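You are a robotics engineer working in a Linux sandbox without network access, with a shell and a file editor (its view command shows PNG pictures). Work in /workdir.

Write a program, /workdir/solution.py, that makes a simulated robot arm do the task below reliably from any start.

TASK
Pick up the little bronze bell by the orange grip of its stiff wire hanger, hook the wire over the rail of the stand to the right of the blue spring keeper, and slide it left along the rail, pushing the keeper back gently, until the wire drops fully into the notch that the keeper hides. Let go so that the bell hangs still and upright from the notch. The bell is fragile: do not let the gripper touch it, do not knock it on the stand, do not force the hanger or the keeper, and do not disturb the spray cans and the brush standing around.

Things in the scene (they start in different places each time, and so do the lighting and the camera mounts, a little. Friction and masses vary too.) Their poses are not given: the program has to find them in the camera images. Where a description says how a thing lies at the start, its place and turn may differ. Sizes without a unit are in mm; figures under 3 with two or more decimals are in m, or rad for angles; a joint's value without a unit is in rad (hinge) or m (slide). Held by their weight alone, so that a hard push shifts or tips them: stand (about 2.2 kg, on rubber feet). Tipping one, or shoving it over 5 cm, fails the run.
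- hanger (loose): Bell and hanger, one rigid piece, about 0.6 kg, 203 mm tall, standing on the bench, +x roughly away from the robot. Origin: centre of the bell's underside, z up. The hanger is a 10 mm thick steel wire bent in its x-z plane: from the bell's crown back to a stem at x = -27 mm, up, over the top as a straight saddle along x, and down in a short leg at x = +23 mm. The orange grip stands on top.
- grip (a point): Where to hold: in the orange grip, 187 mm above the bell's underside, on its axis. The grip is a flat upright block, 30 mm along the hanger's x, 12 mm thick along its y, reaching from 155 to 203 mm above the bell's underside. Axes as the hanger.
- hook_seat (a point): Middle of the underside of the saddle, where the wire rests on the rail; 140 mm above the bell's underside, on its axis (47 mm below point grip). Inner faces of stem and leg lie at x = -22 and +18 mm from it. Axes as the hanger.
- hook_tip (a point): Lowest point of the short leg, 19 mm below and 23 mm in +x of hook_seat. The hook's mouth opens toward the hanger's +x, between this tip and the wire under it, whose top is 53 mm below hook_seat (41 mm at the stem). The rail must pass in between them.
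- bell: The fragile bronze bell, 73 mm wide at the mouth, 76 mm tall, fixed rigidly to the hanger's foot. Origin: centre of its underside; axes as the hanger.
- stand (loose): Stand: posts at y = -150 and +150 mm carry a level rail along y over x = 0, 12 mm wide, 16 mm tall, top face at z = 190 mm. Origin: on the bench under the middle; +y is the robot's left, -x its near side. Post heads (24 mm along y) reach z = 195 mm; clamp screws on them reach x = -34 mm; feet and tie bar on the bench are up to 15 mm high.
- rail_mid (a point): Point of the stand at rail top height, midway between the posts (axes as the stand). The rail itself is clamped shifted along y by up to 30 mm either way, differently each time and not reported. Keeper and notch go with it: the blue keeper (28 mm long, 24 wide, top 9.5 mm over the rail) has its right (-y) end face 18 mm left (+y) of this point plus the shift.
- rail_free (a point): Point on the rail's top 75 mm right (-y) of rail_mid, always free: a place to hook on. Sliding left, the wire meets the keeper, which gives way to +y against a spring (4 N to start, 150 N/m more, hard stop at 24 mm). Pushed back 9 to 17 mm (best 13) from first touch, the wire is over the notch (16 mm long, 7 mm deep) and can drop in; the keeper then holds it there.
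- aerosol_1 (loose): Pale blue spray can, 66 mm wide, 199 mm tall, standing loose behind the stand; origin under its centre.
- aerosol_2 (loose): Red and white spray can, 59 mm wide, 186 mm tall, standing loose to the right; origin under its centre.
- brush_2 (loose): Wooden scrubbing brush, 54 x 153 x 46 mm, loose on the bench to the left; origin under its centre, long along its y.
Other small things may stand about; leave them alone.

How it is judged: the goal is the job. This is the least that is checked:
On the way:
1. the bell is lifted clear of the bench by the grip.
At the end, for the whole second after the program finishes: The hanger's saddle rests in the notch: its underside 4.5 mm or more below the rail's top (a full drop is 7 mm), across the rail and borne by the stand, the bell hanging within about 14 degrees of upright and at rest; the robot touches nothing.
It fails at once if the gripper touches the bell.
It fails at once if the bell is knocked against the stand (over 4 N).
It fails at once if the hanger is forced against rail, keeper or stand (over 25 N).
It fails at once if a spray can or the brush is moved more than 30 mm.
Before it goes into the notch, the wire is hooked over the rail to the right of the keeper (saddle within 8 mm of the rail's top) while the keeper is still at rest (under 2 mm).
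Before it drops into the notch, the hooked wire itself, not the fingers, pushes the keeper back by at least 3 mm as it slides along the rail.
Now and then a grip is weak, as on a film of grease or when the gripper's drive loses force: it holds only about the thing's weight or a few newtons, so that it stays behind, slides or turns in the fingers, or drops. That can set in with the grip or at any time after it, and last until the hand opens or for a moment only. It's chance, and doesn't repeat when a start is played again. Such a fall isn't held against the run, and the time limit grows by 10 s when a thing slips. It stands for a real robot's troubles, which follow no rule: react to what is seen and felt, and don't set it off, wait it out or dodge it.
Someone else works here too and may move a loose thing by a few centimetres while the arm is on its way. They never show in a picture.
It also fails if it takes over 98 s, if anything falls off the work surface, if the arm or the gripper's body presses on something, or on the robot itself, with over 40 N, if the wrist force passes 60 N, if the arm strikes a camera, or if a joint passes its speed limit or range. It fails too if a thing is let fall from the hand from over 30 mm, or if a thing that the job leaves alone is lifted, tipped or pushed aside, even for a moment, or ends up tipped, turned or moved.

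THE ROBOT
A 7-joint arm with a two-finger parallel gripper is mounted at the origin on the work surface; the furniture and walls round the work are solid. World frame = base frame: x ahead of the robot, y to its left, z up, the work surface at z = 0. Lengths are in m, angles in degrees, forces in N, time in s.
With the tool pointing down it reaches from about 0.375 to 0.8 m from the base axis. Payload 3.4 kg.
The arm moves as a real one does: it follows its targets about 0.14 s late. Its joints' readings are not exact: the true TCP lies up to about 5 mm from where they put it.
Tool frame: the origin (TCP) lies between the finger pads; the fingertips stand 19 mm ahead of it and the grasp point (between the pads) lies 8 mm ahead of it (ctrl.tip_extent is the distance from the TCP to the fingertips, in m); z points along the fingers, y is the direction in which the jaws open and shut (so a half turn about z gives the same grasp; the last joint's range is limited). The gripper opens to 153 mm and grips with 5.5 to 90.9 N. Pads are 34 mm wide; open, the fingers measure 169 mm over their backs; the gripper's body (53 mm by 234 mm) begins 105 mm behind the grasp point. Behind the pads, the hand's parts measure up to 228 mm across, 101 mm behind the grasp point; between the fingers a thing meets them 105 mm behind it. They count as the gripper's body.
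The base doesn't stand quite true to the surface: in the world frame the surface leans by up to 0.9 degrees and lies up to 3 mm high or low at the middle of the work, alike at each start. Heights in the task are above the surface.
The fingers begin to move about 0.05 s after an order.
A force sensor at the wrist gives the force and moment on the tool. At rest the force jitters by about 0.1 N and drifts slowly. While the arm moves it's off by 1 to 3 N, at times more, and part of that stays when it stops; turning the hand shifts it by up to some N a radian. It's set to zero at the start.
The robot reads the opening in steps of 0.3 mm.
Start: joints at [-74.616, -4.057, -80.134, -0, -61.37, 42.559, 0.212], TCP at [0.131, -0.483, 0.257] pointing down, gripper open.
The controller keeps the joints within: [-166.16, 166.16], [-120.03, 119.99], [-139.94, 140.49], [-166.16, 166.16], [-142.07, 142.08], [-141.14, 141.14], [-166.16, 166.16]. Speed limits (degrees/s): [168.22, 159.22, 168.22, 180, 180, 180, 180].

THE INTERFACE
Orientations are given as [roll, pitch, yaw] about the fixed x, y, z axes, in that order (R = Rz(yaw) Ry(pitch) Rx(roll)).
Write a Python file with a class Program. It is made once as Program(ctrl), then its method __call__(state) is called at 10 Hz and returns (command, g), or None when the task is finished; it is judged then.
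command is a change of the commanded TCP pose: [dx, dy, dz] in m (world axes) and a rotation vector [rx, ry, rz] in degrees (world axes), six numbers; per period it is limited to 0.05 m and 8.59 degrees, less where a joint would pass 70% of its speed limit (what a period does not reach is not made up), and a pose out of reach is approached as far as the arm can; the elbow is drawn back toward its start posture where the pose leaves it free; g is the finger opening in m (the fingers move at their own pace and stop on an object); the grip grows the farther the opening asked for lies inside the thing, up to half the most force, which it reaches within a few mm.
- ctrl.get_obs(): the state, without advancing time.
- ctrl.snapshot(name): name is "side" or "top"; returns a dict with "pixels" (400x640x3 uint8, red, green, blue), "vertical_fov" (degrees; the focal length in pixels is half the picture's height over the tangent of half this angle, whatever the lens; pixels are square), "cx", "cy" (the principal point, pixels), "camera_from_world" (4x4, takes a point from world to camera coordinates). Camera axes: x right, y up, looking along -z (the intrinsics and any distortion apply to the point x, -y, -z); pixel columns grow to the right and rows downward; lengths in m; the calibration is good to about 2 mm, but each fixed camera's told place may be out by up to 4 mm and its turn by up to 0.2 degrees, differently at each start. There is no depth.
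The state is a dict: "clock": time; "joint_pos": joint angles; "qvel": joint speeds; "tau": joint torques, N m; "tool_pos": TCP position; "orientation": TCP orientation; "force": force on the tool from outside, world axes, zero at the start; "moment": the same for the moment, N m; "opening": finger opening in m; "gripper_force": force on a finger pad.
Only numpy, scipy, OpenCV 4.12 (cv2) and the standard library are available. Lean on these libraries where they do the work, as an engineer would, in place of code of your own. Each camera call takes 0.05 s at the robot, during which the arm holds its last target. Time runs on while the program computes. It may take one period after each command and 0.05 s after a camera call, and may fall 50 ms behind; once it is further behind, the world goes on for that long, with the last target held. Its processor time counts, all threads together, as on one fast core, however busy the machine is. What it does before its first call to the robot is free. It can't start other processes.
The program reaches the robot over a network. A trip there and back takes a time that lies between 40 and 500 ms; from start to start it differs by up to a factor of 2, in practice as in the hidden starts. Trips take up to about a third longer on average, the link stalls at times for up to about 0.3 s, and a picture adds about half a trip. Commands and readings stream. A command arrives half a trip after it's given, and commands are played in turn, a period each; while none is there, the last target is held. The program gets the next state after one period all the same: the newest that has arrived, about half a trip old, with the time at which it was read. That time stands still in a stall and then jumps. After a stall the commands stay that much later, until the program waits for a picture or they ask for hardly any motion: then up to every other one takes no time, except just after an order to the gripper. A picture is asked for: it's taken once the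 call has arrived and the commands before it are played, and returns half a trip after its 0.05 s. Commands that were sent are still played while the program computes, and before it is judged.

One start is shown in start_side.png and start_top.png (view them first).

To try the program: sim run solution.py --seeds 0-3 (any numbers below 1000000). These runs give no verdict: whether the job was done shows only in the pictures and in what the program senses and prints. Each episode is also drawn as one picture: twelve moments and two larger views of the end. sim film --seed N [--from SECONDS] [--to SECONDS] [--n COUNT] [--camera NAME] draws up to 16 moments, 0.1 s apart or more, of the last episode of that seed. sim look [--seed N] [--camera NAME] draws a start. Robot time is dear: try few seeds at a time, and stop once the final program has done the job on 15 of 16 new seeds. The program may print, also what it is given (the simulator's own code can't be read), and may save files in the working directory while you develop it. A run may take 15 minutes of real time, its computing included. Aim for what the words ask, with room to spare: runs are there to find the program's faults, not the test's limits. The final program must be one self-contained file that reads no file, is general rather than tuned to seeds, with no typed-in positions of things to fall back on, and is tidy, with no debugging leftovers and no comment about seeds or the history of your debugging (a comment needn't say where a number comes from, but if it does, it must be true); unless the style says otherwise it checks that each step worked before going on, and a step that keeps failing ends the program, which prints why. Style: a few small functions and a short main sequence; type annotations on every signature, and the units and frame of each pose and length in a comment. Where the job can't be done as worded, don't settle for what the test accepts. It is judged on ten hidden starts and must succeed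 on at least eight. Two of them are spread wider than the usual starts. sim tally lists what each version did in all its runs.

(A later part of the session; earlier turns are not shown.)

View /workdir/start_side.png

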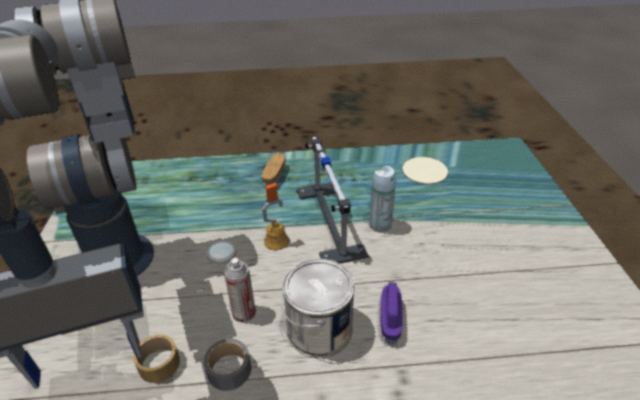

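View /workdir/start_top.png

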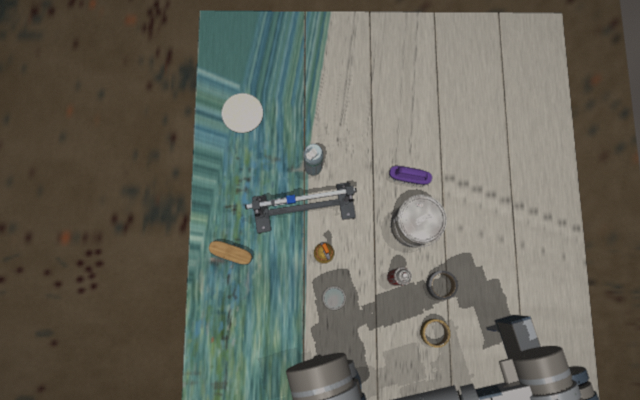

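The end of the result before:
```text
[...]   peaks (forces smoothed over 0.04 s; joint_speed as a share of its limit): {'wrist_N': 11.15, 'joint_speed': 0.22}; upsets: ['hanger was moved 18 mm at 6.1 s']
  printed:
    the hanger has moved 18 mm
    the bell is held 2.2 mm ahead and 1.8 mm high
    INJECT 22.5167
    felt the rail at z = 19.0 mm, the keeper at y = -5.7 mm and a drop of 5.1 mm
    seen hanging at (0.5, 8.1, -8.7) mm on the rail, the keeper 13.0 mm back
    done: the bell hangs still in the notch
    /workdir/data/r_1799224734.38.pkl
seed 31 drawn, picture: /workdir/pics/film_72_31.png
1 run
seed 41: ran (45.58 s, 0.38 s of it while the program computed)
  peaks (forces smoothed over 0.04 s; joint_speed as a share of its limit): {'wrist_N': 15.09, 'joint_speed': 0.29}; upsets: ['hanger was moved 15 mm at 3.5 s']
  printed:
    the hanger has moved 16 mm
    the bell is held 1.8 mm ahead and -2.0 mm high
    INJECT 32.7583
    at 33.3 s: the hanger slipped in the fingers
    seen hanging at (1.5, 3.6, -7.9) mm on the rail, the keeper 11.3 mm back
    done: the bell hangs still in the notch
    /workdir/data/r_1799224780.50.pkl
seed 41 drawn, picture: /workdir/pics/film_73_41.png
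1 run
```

```bash
cd /workdir; sed -n '1,70p;185,640p' solution.py; awk 'length>100{print FNR": "length}' solution.py; python3 -m pyflakes solution.py 2>&1 | head
```

```text
"""Hang the bell in the notch that the rail's spring keeper hides.

The cameras find the hanger and the rail; the wrist force finds the rail's top,
the keeper and the notch. After every try the arm withdraws and looks again, and
the next try starts from wherever the hanger is, on the bench or on the rail.

Lengths are in m, angles in degrees, forces in N. Frames (z is up in all):
  world   the robot's base frame
  hanger  origin under the bell's centre, x towards the hook's mouth
  rail    origin on the rail's top at the resting keeper's right face, y along it
  hook    the rail frame, moved so that a TCP at (x, y, z) in it puts the held
          hanger's seat at (x, y, z) in the rail frame
"""
from __future__ import annotations

import itertools
from collections import deque
from collections.abc import Callable, Generator, Sequence
from dataclasses import dataclass
from typing import Any, TypeVar

import cv2
import numpy as np
from numpy.typing import ArrayLike
from scipy.optimize import least_squares
from scipy.spatial.distance import cdist
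from scipy.spatial.transform import Rotation

T = TypeVar("T")
Array = np.ndarray
Order = tuple[Array, float]  # change of the TCP pose (m, degrees, world), opening (m)
Steps = Generator[Order, None, T]  # one order per period, then a result
Part = list[Array]  # convex solids, each given by its corners (m, the thing's frame)

PERIOD = 0.1  # s
LAG = 0.9  # until an order shows in the readings, s
LAST_LOOK = 85.0  # after this there is no time to withdraw and look, s
TRIES = 4
UP = np.array([0.0, 0.0, 1.0])

# Heights in the hanger frame, m.
SEAT_Z = 0.140
GRIP_Z = 0.179  # middle of the grip block
HOLD_Z = 0.192  # TCP while it holds the grip
HOVER_Z = 0.280  # TCP while the side camera can still see the grip under the fingers

# Heights in the world frame, m.
RAIL_Z = 0.190
CLEAR_Z = 0.240  # above the stand and the cans
TRAVEL_Z = 0.320  # TCP of the empty hand, above a hanger on the rail

# Places of the hanger's seat in the rail frame, m.
STAGE_X = -0.100  # in front of the rail, clear of the clamp screws
HOOK_Y = -0.036  # on the free rail, right of the keeper
MOUTH_Z = 0.027  # the rail is in the middle of the hook's mouth
SKIM_Z = 0.002  # sliding
NOTCH_Z = -0.007

WIRE_RADIUS = 0.005  # m
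PUSH = 0.013  # keeper travel from first touch to the notch's middle, m
OPEN = 0.060  # finger opening that frees the grip, m
HELD = (0.008, 0.015)  # finger openings at which the grip lies flat in the pads, m


class Fault(Exception):
    """A step did not work."""


def require(condition: bool, problem: str) -> None:
    if not condition:
        seen = np.stack([self.maps[c][low[1]:high[1], low[0]:high[0]].ravel() for c in colours], 1)

        def pose_at(step: Array) -> Pose:  # a step is 1 mm or 3 degrees
            yaw = guess.yaw + (3 * step[2] if turn else 0)
            return Pose(guess.pos + np.append(step[:2], 0) / 1000, yaw)

        def misfit(step: Array) -> Array:
            shares = self.coverage(parts, pose_at(step), low, high - low)
            model = np.stack(shares + [np.ones(len(seen))], 1)
            return (model @ np.linalg.lstsq(model, seen, rcond=None)[0] - seen).ravel()

        def slope(step: Array) -> Array:
            return np.stack([misfit(step + d) - misfit(step - d) for d in np.eye(len(step)) / 2], 1)

        best = least_squares(misfit, np.zeros(2 + turn), slope, x_scale=3.0, loss="soft_l1",
                             f_scale=0.05, ftol=1e-4, max_nfev=20)
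        return pose_at(best.x), 1 - np.sum(best.fun**2) / (len(seen) * seen.var(0).sum() + 1e-9)


def grid(centre: ArrayLike, reach: float) -> Array:
    """A level square of points 3 mm apart, `reach` (m) each way from `centre` (m, world)."""
    x, y = np.meshgrid(*[np.arange(-reach, reach, 0.003)] * 2)
    return np.dstack([x, y, 0 * x]) + centre


WORKSPACE = grid((0.55, 0.0, 0.0), 0.45)  # the bench ahead of the robot; m, world


def best_point(points: Array, score: Array) -> Array:
    return points.reshape(-1, 3)[score.argmax()]


def rail_yaw(views: list[View], origin: Array) -> float:
    """Yaw (degrees) of the line through `origin` (m, world) that most outshines its flanks."""
    along = np.r_[np.linspace(-0.115, -0.01, 30), np.linspace(0.035, 0.07, 8)]  # m, rail
    lines = [(x, y, 0.0) for x in (-0.012, 0.0, 0.012) for y in along]
    yaws = np.arange(-45, 45, 0.25)
    points = np.stack([Pose(origin, yaw).to_world(lines) for yaw in yaws])
    score = np.zeros(len(yaws))
    for view in views:
        near, middle, far = np.split(view.sample("pale", points, 0.3), 3, axis=1)
        score += (middle - np.maximum(near, far)).clip(0).mean(1)
    require(score.max() > 0.05, "the rail is not visible")
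    return float(yaws[score.argmax()])


def fit_keeper(view: View, guess: Pose) -> Pose:
    """The middle of the keeper's right face at the rail's top (world)."""
    keeper, match = view.fit([BAR, KEEPER], ["blue"], guess)
    require(match > 0.5, "the keeper is not visible")
    return keeper


def find_keeper(view: View, near: Pose, reach: float) -> Pose:
    """As fit_keeper, searching within `reach` (m) of `near` (world), whose yaw is kept."""
    points = grid(near.pos, reach)
    middle = best_point(points, view.sample("blue", points, 2.5))
    return fit_keeper(view, Pose(middle, near.yaw).shifted(y=-0.012))


def is_on_rail(hanger: Pose) -> bool:
    return hanger.pos[2] > (RAIL_Z - SEAT_Z) / 2


def fit_hanger(top: View, guess: Pose) -> tuple[Pose, float]:
    grey = WIRE + CROSSING if is_on_rail(guess) else WIRE
    return top.fit([GRIP, grey, BELL], ["red", "gold"], guess, turn=True)


def find_hanger(side: View, top: View) -> Pose:
    """The hanger frame (world), standing on the bench or hanging from the rail."""
    points = np.vstack([WORKSPACE, WORKSPACE + (RAIL_Z - SEAT_Z) * UP])
    score = side.sample("orange", points + GRIP_Z * UP, 3) * top.sample("gold", points + 0.03 * UP, 5)
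    origin = best_point(points, score)
    fits = [fit_hanger(top, Pose(origin, yaw)) for yaw in (-60, -20, 20, 60)]
    above, top_match = fit_hanger(top, max(fits, key=lambda fit: fit[1])[0])
    beside, side_match = side.fit([GRIP], ["orange"], Pose(origin, above.yaw))
    require(min(top_match, side_match) > 0.5 and above.distance(beside) < 0.025,
            "the hanger is not seen upright anywhere")
    return above


class Cameras:
    """Both cameras, with their places corrected so that they agree on the keeper."""

    def __init__(self, ctrl: Any) -> None:
        self.ctrl = ctrl
        self.shift = {"side": np.zeros(3), "top": np.zeros(3)}  # m, world

    def view(self, name: str) -> View:
        view = View(self.ctrl.snapshot(name))
        view.eye += self.shift[name]
        return view

    def register(self, side: View, top: View) -> Pose:
        """Correct the cameras and these two views; returns the rail frame (world)."""
        points = WORKSPACE + RAIL_Z * UP
        score = side.sample("blue", points, 3) * top.sample("blue", points, 3)
        rail = Pose(best_point(points, score), 0.0)
        for _ in range(2):  # the keeper's outline depends on the yaw
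            beside, above = (find_keeper(view, rail, 0.03).pos for view in (side, top))
            # The side camera cannot tell y from height, so y is the top camera's alone.
            origin = above + (beside - above) * (0.5, 0, 0)
            for name, view, seen in (("side", side, beside), ("top", top, above)):
                self.shift[name] += origin - seen
                view.eye += origin - seen
            rail = Pose(origin, rail_yaw([side, top], origin))
        return rail


def find_red_can(side: View) -> Array:
    """A point (m, world) near the red can's axis."""
    points = WORKSPACE + 0.08 * UP
    return best_point(points, side.sample("crimson", points, 8))


def follow_hanger(hanger: Pose, part: Part, colour: str, then: View, now: View) -> Pose:
    """The hanger frame (world), shifted as far as a part has moved between two side views."""
    middle = np.vstack(part).mean(0)[2] * UP
    points = grid(hanger.pos, 0.06)
    (old, old_match), (new, new_match) = (
        view.fit([part], [colour],
                 Pose(best_point(points, view.sample(colour, points + middle, 4)), hanger.yaw))
        for view in (then, now))
    if old_match < 0.6:  # the part is hidden
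        return hanger
    require(new_match > 0.5, "the hanger has gone from its place")
    if new.distance(old) < 0.005:
        return hanger
    print(f"the hanger has moved {1000 * new.distance(old):.0f} mm")
    return Pose(hanger.pos + new.pos - old.pos, hanger.yaw)


def side_offset(side: View, part: Part, colour: str, hanger: Pose) -> Array:
    """How far (m, hanger frame) a part is from the pose `hanger` (world), whose y is trusted."""
    seen, match = side.fit([part], [colour], side.fit([part], [colour], hanger)[0])
    require(match > 0.5, "the hanger is not where it should be")
    offset = hanger.to_local(seen.pos)
    sight = hanger.to_local(side.eye) - np.vstack(part).mean(0) - offset
    return offset - sight * offset[1] / sight[1]


def is_in_notch(side: View, top: View, hanger: Pose, rail: Pose) -> bool:
    """A wire in the notch lies below the rail's top and keeps the keeper pushed back."""
    if not is_on_rail(hanger):
        return False
    y = rail.to_local(hanger.pos)[1]
    back = rail.to_local(fit_keeper(top, rail.shifted(y=max(y + WIRE_RADIUS, 0.0))).pos)[1]
    x, _, z = side_offset(side, GRIP, "orange", rail.shifted(y=y, z=-SEAT_Z))
    print(f"seen hanging at ({1000 * x:.1f}, {1000 * y:.1f}, {1000 * z:.1f}) mm on the rail, "
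          f"the keeper {1000 * back:.1f} mm back")
    return z < -0.002 and back > 0.008


def wait_until_still(cameras: Cameras, hanger: Pose) -> None:
    """Watch the hanger (world) until three pictures in a row show it in one place."""
    places = [hanger.pos]
    for _ in range(6):
        places.append(fit_hanger(cameras.view("top"), hanger)[0].pos)
        if len(places) >= 3 and np.ptp(places[-3:], axis=0).max() < 0.001:
            return
    raise Fault("the bell keeps swinging")


# ------------------------------------------------------------------- moving


def tool_rotation(yaw: float) -> Rotation:
    """Tool pointing down, its jaws along the y of a frame of this yaw (degrees, world)."""
    return Rotation.from_euler("xyz", [180, 0, yaw + 180], degrees=True)


def eased(seconds: float) -> Array:
    """Shares of a move for each period, starting and ending smoothly."""
    share = np.linspace(0, 1, max(int(np.ceil(seconds / PERIOD)), 2) + 1)[1:]
    return share**2 * (3 - 2 * share)


class Arm:
    """Motions of the downward-pointing hand. Poses are the TCP's, in the world frame."""

    def __init__(self, state: dict[str, Any]) -> None:
        self.forces: deque[Array] = deque(maxlen=3)
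        self.update(state)
        self.adopt_reading()
        self.opening = OPEN  # as ordered, m
        self.gripping = False
        self.empty_force = self.force()  # with nothing in the hand

    def update(self, state: dict[str, Any]) -> None:
        self.state = state
        self.pos = np.array(state["tool_pos"])  # as read, m, world
        self.forces.append(np.array(state["force"]))

    def adopt_reading(self) -> None:
        """Take the pose that was read as the commanded one."""
        self.rotation = Rotation.from_euler("xyz", self.state["orientation"], degrees=True)
        self.target = Pose(self.pos, self.state["orientation"][2] % 360 - 180)

    def force(self) -> Array:
        """Smoothed force on the tool (N, world)."""
        return np.mean(self.forces, axis=0)

    def bears_bell(self) -> bool:
        return self.state["opening"] > HELD[0] and self.empty_force[2] - self.force()[2] > 2.5

    def step(self, pose: Pose) -> Steps[None]:
        rotation = tool_rotation(pose.yaw)
        turn = (rotation * self.rotation.inv()).as_rotvec(degrees=True)
        command = np.r_[pose.pos - self.target.pos, turn]
        self.target, self.rotation = pose, rotation
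        yield command, self.opening
        require(not self.gripping or HELD[0] < self.state["opening"] < HELD[1],
                "the hanger slipped in the fingers")

    def wait(self, seconds: float) -> Steps[None]:
        for _ in range(round(seconds / PERIOD)):
            yield from self.step(self.target)

    def wait_for(self, condition: Callable[[], bool], seconds: float) -> Steps[bool]:
        """Hold still until the condition is met, and a little longer for the readings to settle."""
        for _ in range(round(seconds / PERIOD)):
            if condition():
                break
            yield from self.step(self.target)
        yield from self.wait(0.3)
        return condition()

    def still_holds(self) -> Steps[bool]:
        """After a fault: come to rest and tell whether the bell hangs from the fingers."""
        self.gripping = False
        yield from self.wait(LAG if self.state["opening"] > HELD[0] else 0.0)
        return self.bears_bell()

    def follow(self, path: list[Pose], limit: float = np.inf) -> Steps[None]:
        """Pass the poses, one a period, and rest; a force change over `limit` (N) is a fault."""
        before, goal, sent_at = self.force(), path[-1], np.inf
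        for pose in path + [goal] * 35:
            yield from self.step(pose)
            if np.linalg.norm(self.forces[-1] - before) > limit:
                ahead = self.target.pos - self.pos
                back = self.pos - 0.003 * ahead / max(np.linalg.norm(ahead), 0.003)
                yield from self.step(Pose(back, self.target.yaw))
                raise Fault("the hand ran into something")
            if pose is goal:
                sent_at = min(sent_at, self.state["clock"])
            if self.state["clock"] > sent_at + LAG and np.linalg.norm(self.pos - goal.pos) < 0.003:
                return
        self.adopt_reading()
        raise Fault("the arm did not arrive")

    def move(self, goals: list[Pose], speed: float, limit: float = np.inf) -> Steps[None]:
        """Go through the poses in straight lines at a mean `speed` (m/s)."""
        path = []
        for a, b in itertools.pairwise([self.target] + goals):
            shares = eased(max(a.distance(b) / speed, abs(b.yaw - a.yaw) / 40))
            path += [Pose(a.pos + s * (b.pos - a.pos), a.yaw + s * (b.yaw - a.yaw)) for s in shares]
        yield from self.follow(path, limit)

    def swing(self, goal: Pose) -> Steps[None]:
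        """Go to a far pose in an arc round the base."""
        a, b = (np.array([np.hypot(*p.pos[:2]), np.arctan2(p.pos[1], p.pos[0]), p.pos[2], p.yaw])
                for p in (self.target, goal))
        # Mean speeds: radius m/s, bearing rad/s, height m/s, yaw degrees/s.
        mean_speeds = (0.14, 0.29 / max(a[0], b[0]), 0.10, 45.0)
        stations = a + np.outer(eased(np.max(np.abs(b - a) / mean_speeds)), b - a)
        yield from self.follow([Pose(np.array([r * np.cos(bearing), r * np.sin(bearing), z]), yaw)
                                for r, bearing, z, yaw in stations])

    def feel(self, direction: Array, reach: float, lead: float, threshold: float = 2.0,
             base: Array | None = None, brisk: float = 0.0) -> Steps[Pose | None]:
        """Creep up to `reach` (m) along a unit vector (world) until `threshold` (N) resists.

        The force counts from `base` (N, world), or else from its present value. The
        command stays within `lead` (m) of the reading, which bounds the force however
        late the link is; the lead is doubled over the first `brisk` (m), where no touch
        is expected. Returns the pose of first touch, if there is one.
        """
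        start, origin = self.target, self.pos
        before = self.force() if base is None else base
        sent, free, pressed = 0.0, 0.0, []  # m along the direction
        for _ in range(int(12 * reach / lead) + 20):
            done = (self.pos - origin) @ direction
            if (before - self.forces[-1]) @ direction > threshold:
                pressed.append(done)
            else:
                free, pressed = done, []
            if len(pressed) == 2:
                return Pose(start.pos + direction * (free + pressed[0]) / 2, start.yaw)
            if done > reach:
                break
            allowed = np.clip(brisk - done, lead, 2 * lead)
            sent = min(sent + allowed / 4, done + allowed)
            yield from self.step(Pose(start.pos + sent * direction, start.yaw))
        return None

    def fingers(self, opening: float) -> Steps[None]:
        """Open or shut the fingers gently (m) and wait for them."""
        self.gripping = False
        for width in np.linspace(self.opening, opening, 11)[1:]:
            self.opening = width
            yield from self.step(self.target)
        yield from self.wait_for(lambda: abs(self.state["opening"] - opening) < HELD[1], 2.0)


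# ------------------------------------------------------------------ the job


def gap(these: Array, those: Array) -> float:
    """Least level distance (m) between two sets of points (m, world)."""
    return cdist(np.atleast_2d(these)[:, :2], np.atleast_2d(those)[:, :2]).min()


def approach_opening(hanger: Pose, rail: Pose, can: Array) -> float:
    """The widest useful finger opening (m) that clears the stand and the can (all world)."""
    bar = [(0.0, y, 0.0) for y in np.linspace(-0.23, 0.19, 22)]  # m, rail
    screws = [(-0.028, y, 0.0) for y in (-0.20, -0.17, -0.14, 0.10, 0.13, 0.16)]  # at any shift
    stand = rail.to_world(bar + screws)
    for opening in (0.084, 0.072):
        fingers = hanger.to_world([(0.0, side * (opening / 2 + 0.004), 0.0) for side in (-1, 1)])
        if gap(fingers, stand) > 0.038 and gap(fingers, can) > 0.060:
            return opening
    return OPEN


def grasp(arm: Arm, cameras: Cameras, hanger: Pose, side: View) -> Steps[None]:
    """Take the grip of the hanger (world), following it if it has moved since the view `side`."""
    yield from arm.swing(hanger.shifted(z=HOVER_Z))
    above = cameras.view("side")
    hanger = follow_hanger(hanger, GRIP, "orange", side, above)
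    yield from arm.move([hanger.shifted(z=HOVER_Z), hanger.shifted(z=HOLD_Z)], 0.07, limit=12.0)
    if not is_on_rail(hanger):
        latest = follow_hanger(hanger, BELL, "gold", above, cameras.view("side"))
        if latest is not hanger:
            yield from arm.move([latest.shifted(z=HOLD_Z)], 0.03, limit=8.0)
    arm.empty_force = arm.force()
    yield from arm.fingers(0.0)
    arm.gripping = True
    yield from arm.wait(PERIOD)
    require(arm.state["gripper_force"] > 20.0, "the grip is weak")


def plan_carry(start: Pose, hook: Pose, can: Array) -> list[Pose]:
    """TCP poses (world) from the grasp to the front of the rail, low if the way is free."""
    stage = hook.shifted(STAGE_X, HOOK_Y, MOUTH_Z)
    x, y, _ = hook.to_local(start.pos)
    corner = hook.to_world((min(x, STAGE_X), y, MOUTH_Z))
    track = np.vstack([np.linspace(start.pos, corner), np.linspace(corner, stage.pos)])
    if x < -0.03 and gap(track, can) > 0.095:
        return [start.shifted(z=corner[2] - start.pos[2]), Pose(corner, start.yaw), stage]
    high = start.shifted(z=CLEAR_Z)
    return [high, stage.shifted(z=high.pos[2] - stage.pos[2]), stage]


def hook_frame(rail: Pose) -> Pose:
    return rail.shifted(z=HOLD_Z - SEAT_Z)


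def line_up(arm: Arm, cameras: Cameras, rail: Pose) -> Steps[tuple[Pose, Array]]:
    """Follow the stand if it has moved, and see how the hanger sits in the hand.

    Returns the rail frame (world) and the bell's offset (m, hanger frame).
    """
    for _ in range(3):
        side = cameras.view("side")
        seen = find_keeper(side, rail, 0.07)
        if seen.distance(rail) < 0.004:
            return rail, side_offset(side, BELL, "gold", arm.target.shifted(z=-HOLD_Z))
        print(f"the stand has moved {1000 * seen.distance(rail):.0f} mm")
        rail = seen
        yield from arm.move([hook_frame(rail).shifted(STAGE_X, HOOK_Y, MOUTH_Z)], 0.08)
    raise Fault("the stand keeps moving")


def hook_on(arm: Arm, cameras: Cameras, rail: Pose, can: Array) -> Steps[tuple[Pose, Pose]]:
    """Carry the bell from the bench until its hook is round the rail.

    Returns the rail and hook frames (world). After a fault the bell is carried back.
    """
    start, passed = arm.target, []
    route = plan_carry(start, hook_frame(rail), can)
    z = -0.020  # how far the hanger may have slid in the fingers, until it is seen; m
    try:
        yield from arm.move(route[:1], 0.10)
        require(arm.bears_bell(), "the bell did not come up")
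        yield from arm.move(route[1:], 0.13)
        passed = route
        rail, (x, _, z) = yield from line_up(arm, cameras, rail)
        print(f"the bell is held {1000 * x:.1f} mm ahead and {1000 * z:.1f} mm high")
        require(arm.bears_bell() and abs(x) < 0.012 and abs(z) < 0.011,
                "the hanger has shifted in the fingers")
        # The first few mm of the offset are mostly the cameras' own error.
        hook = hook_frame(rail).shifted(x=-0.8 * x, z=0.7 * np.clip(z, -0.004, 0.004) - z)
        yield from arm.move([hook.shifted(-0.05, HOOK_Y, MOUTH_Z),
                             hook.shifted(0.0, HOOK_Y, MOUTH_Z)], 0.06, limit=7.0)
        return rail, hook
    except Fault:
        if (yield from arm.still_holds()):
            yield from arm.move(passed[::-1] + [start.shifted(z=0.008 - min(z, 0.0))], 0.12)
        raise


def seat(arm: Arm, hook: Pose) -> Steps[None]:
    """Lower the hook to the rail, slide it against the keeper and sink it into the notch."""
    left = hook.axes()[1]
    height = hook.to_local(arm.target.pos)[2]
    top = yield from arm.feel(-UP, height + 0.010, lead=0.001, brisk=height - 0.002)
    require(top is not None, "the rail's top was not felt")
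    yield from arm.move([top.shifted(z=SKIM_Z)], 0.01)
    require((yield from arm.wait_for(arm.bears_bell, 1.0)), "the hanger slid down in the fingers")

    free = arm.force()
    keeper = yield from arm.feel(left, -HOOK_Y - WIRE_RADIUS + 0.012, lead=0.006, threshold=2.3)
    require(keeper is not None, "the keeper was not felt")
    yield from arm.move([keeper.shifted(y=PUSH)], 0.008, limit=10.0)
    require((free - arm.force()) @ left > 3.0, "the keeper does not push back")

    floor = yield from arm.feel(-UP, SKIM_Z - NOTCH_Z + 0.003, lead=0.0016, threshold=3.8, base=free)
    require(floor is not None, "the notch's floor was not felt")
    yield from arm.move([floor.shifted(z=0.001)], 0.01)
    depth = top.pos[2] - floor.pos[2]
    print(f"felt the rail at z = {1000 * hook.to_local(top.pos)[2]:.1f} mm, the keeper at "
          f"y = {1000 * hook.to_local(keeper.pos)[1]:.1f} mm and a drop of {1000 * depth:.1f} mm")
    require(depth > 0.0045, "the wire did not drop into the notch")

    # Hand the keeper's push over to the notch's wall, so that letting go starts no swing.
    wall = yield from arm.feel(-left, 0.007, lead=0.002)
    require(wall is not None, "the notch's wall was not felt")
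    yield from arm.move([wall.shifted(y=-0.0002, z=-0.0012)], 0.005)


def set_down(arm: Arm) -> Steps[None]:
    """Lower a hanger that is still in the hand until the bench or the rail bears it."""
    if (yield from arm.still_holds()):
        support = yield from arm.feel(-UP, 0.04, lead=0.0018, threshold=3.0)
        require(support is not None or not arm.bears_bell(), "there is nothing to set the bell on")
        yield from arm.step(support or arm.target)


def let_go(arm: Arm) -> Steps[None]:
    """Open the fingers and rise clear of the grip."""
    if arm.opening < HELD[0]:
        yield from arm.fingers(OPEN)
    yield from arm.move([arm.target.shifted(z=max(TRAVEL_Z - arm.target.pos[2], 0.0))], 0.10)


def try_once(arm: Arm, cameras: Cameras, hanger: Pose, rail: Pose, side: View) -> Steps[Pose]:
    """One try from the hanger's pose in the view `side`; returns the rail frame (both world)."""
    can = find_red_can(side)
    try:
        arm.opening = approach_opening(hanger, rail, can)
        yield from grasp(arm, cameras, hanger, side)
        if is_on_rail(hanger):
            hook = hook_frame(rail).shifted(x=rail.to_local(hanger.pos)[0])
            above = [arm.target.shifted(z=0.011), hook.shifted(0.0, HOOK_Y, 0.011)]
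            yield from arm.move(above, 0.02, limit=15.0)
257: 102
602: 101
```

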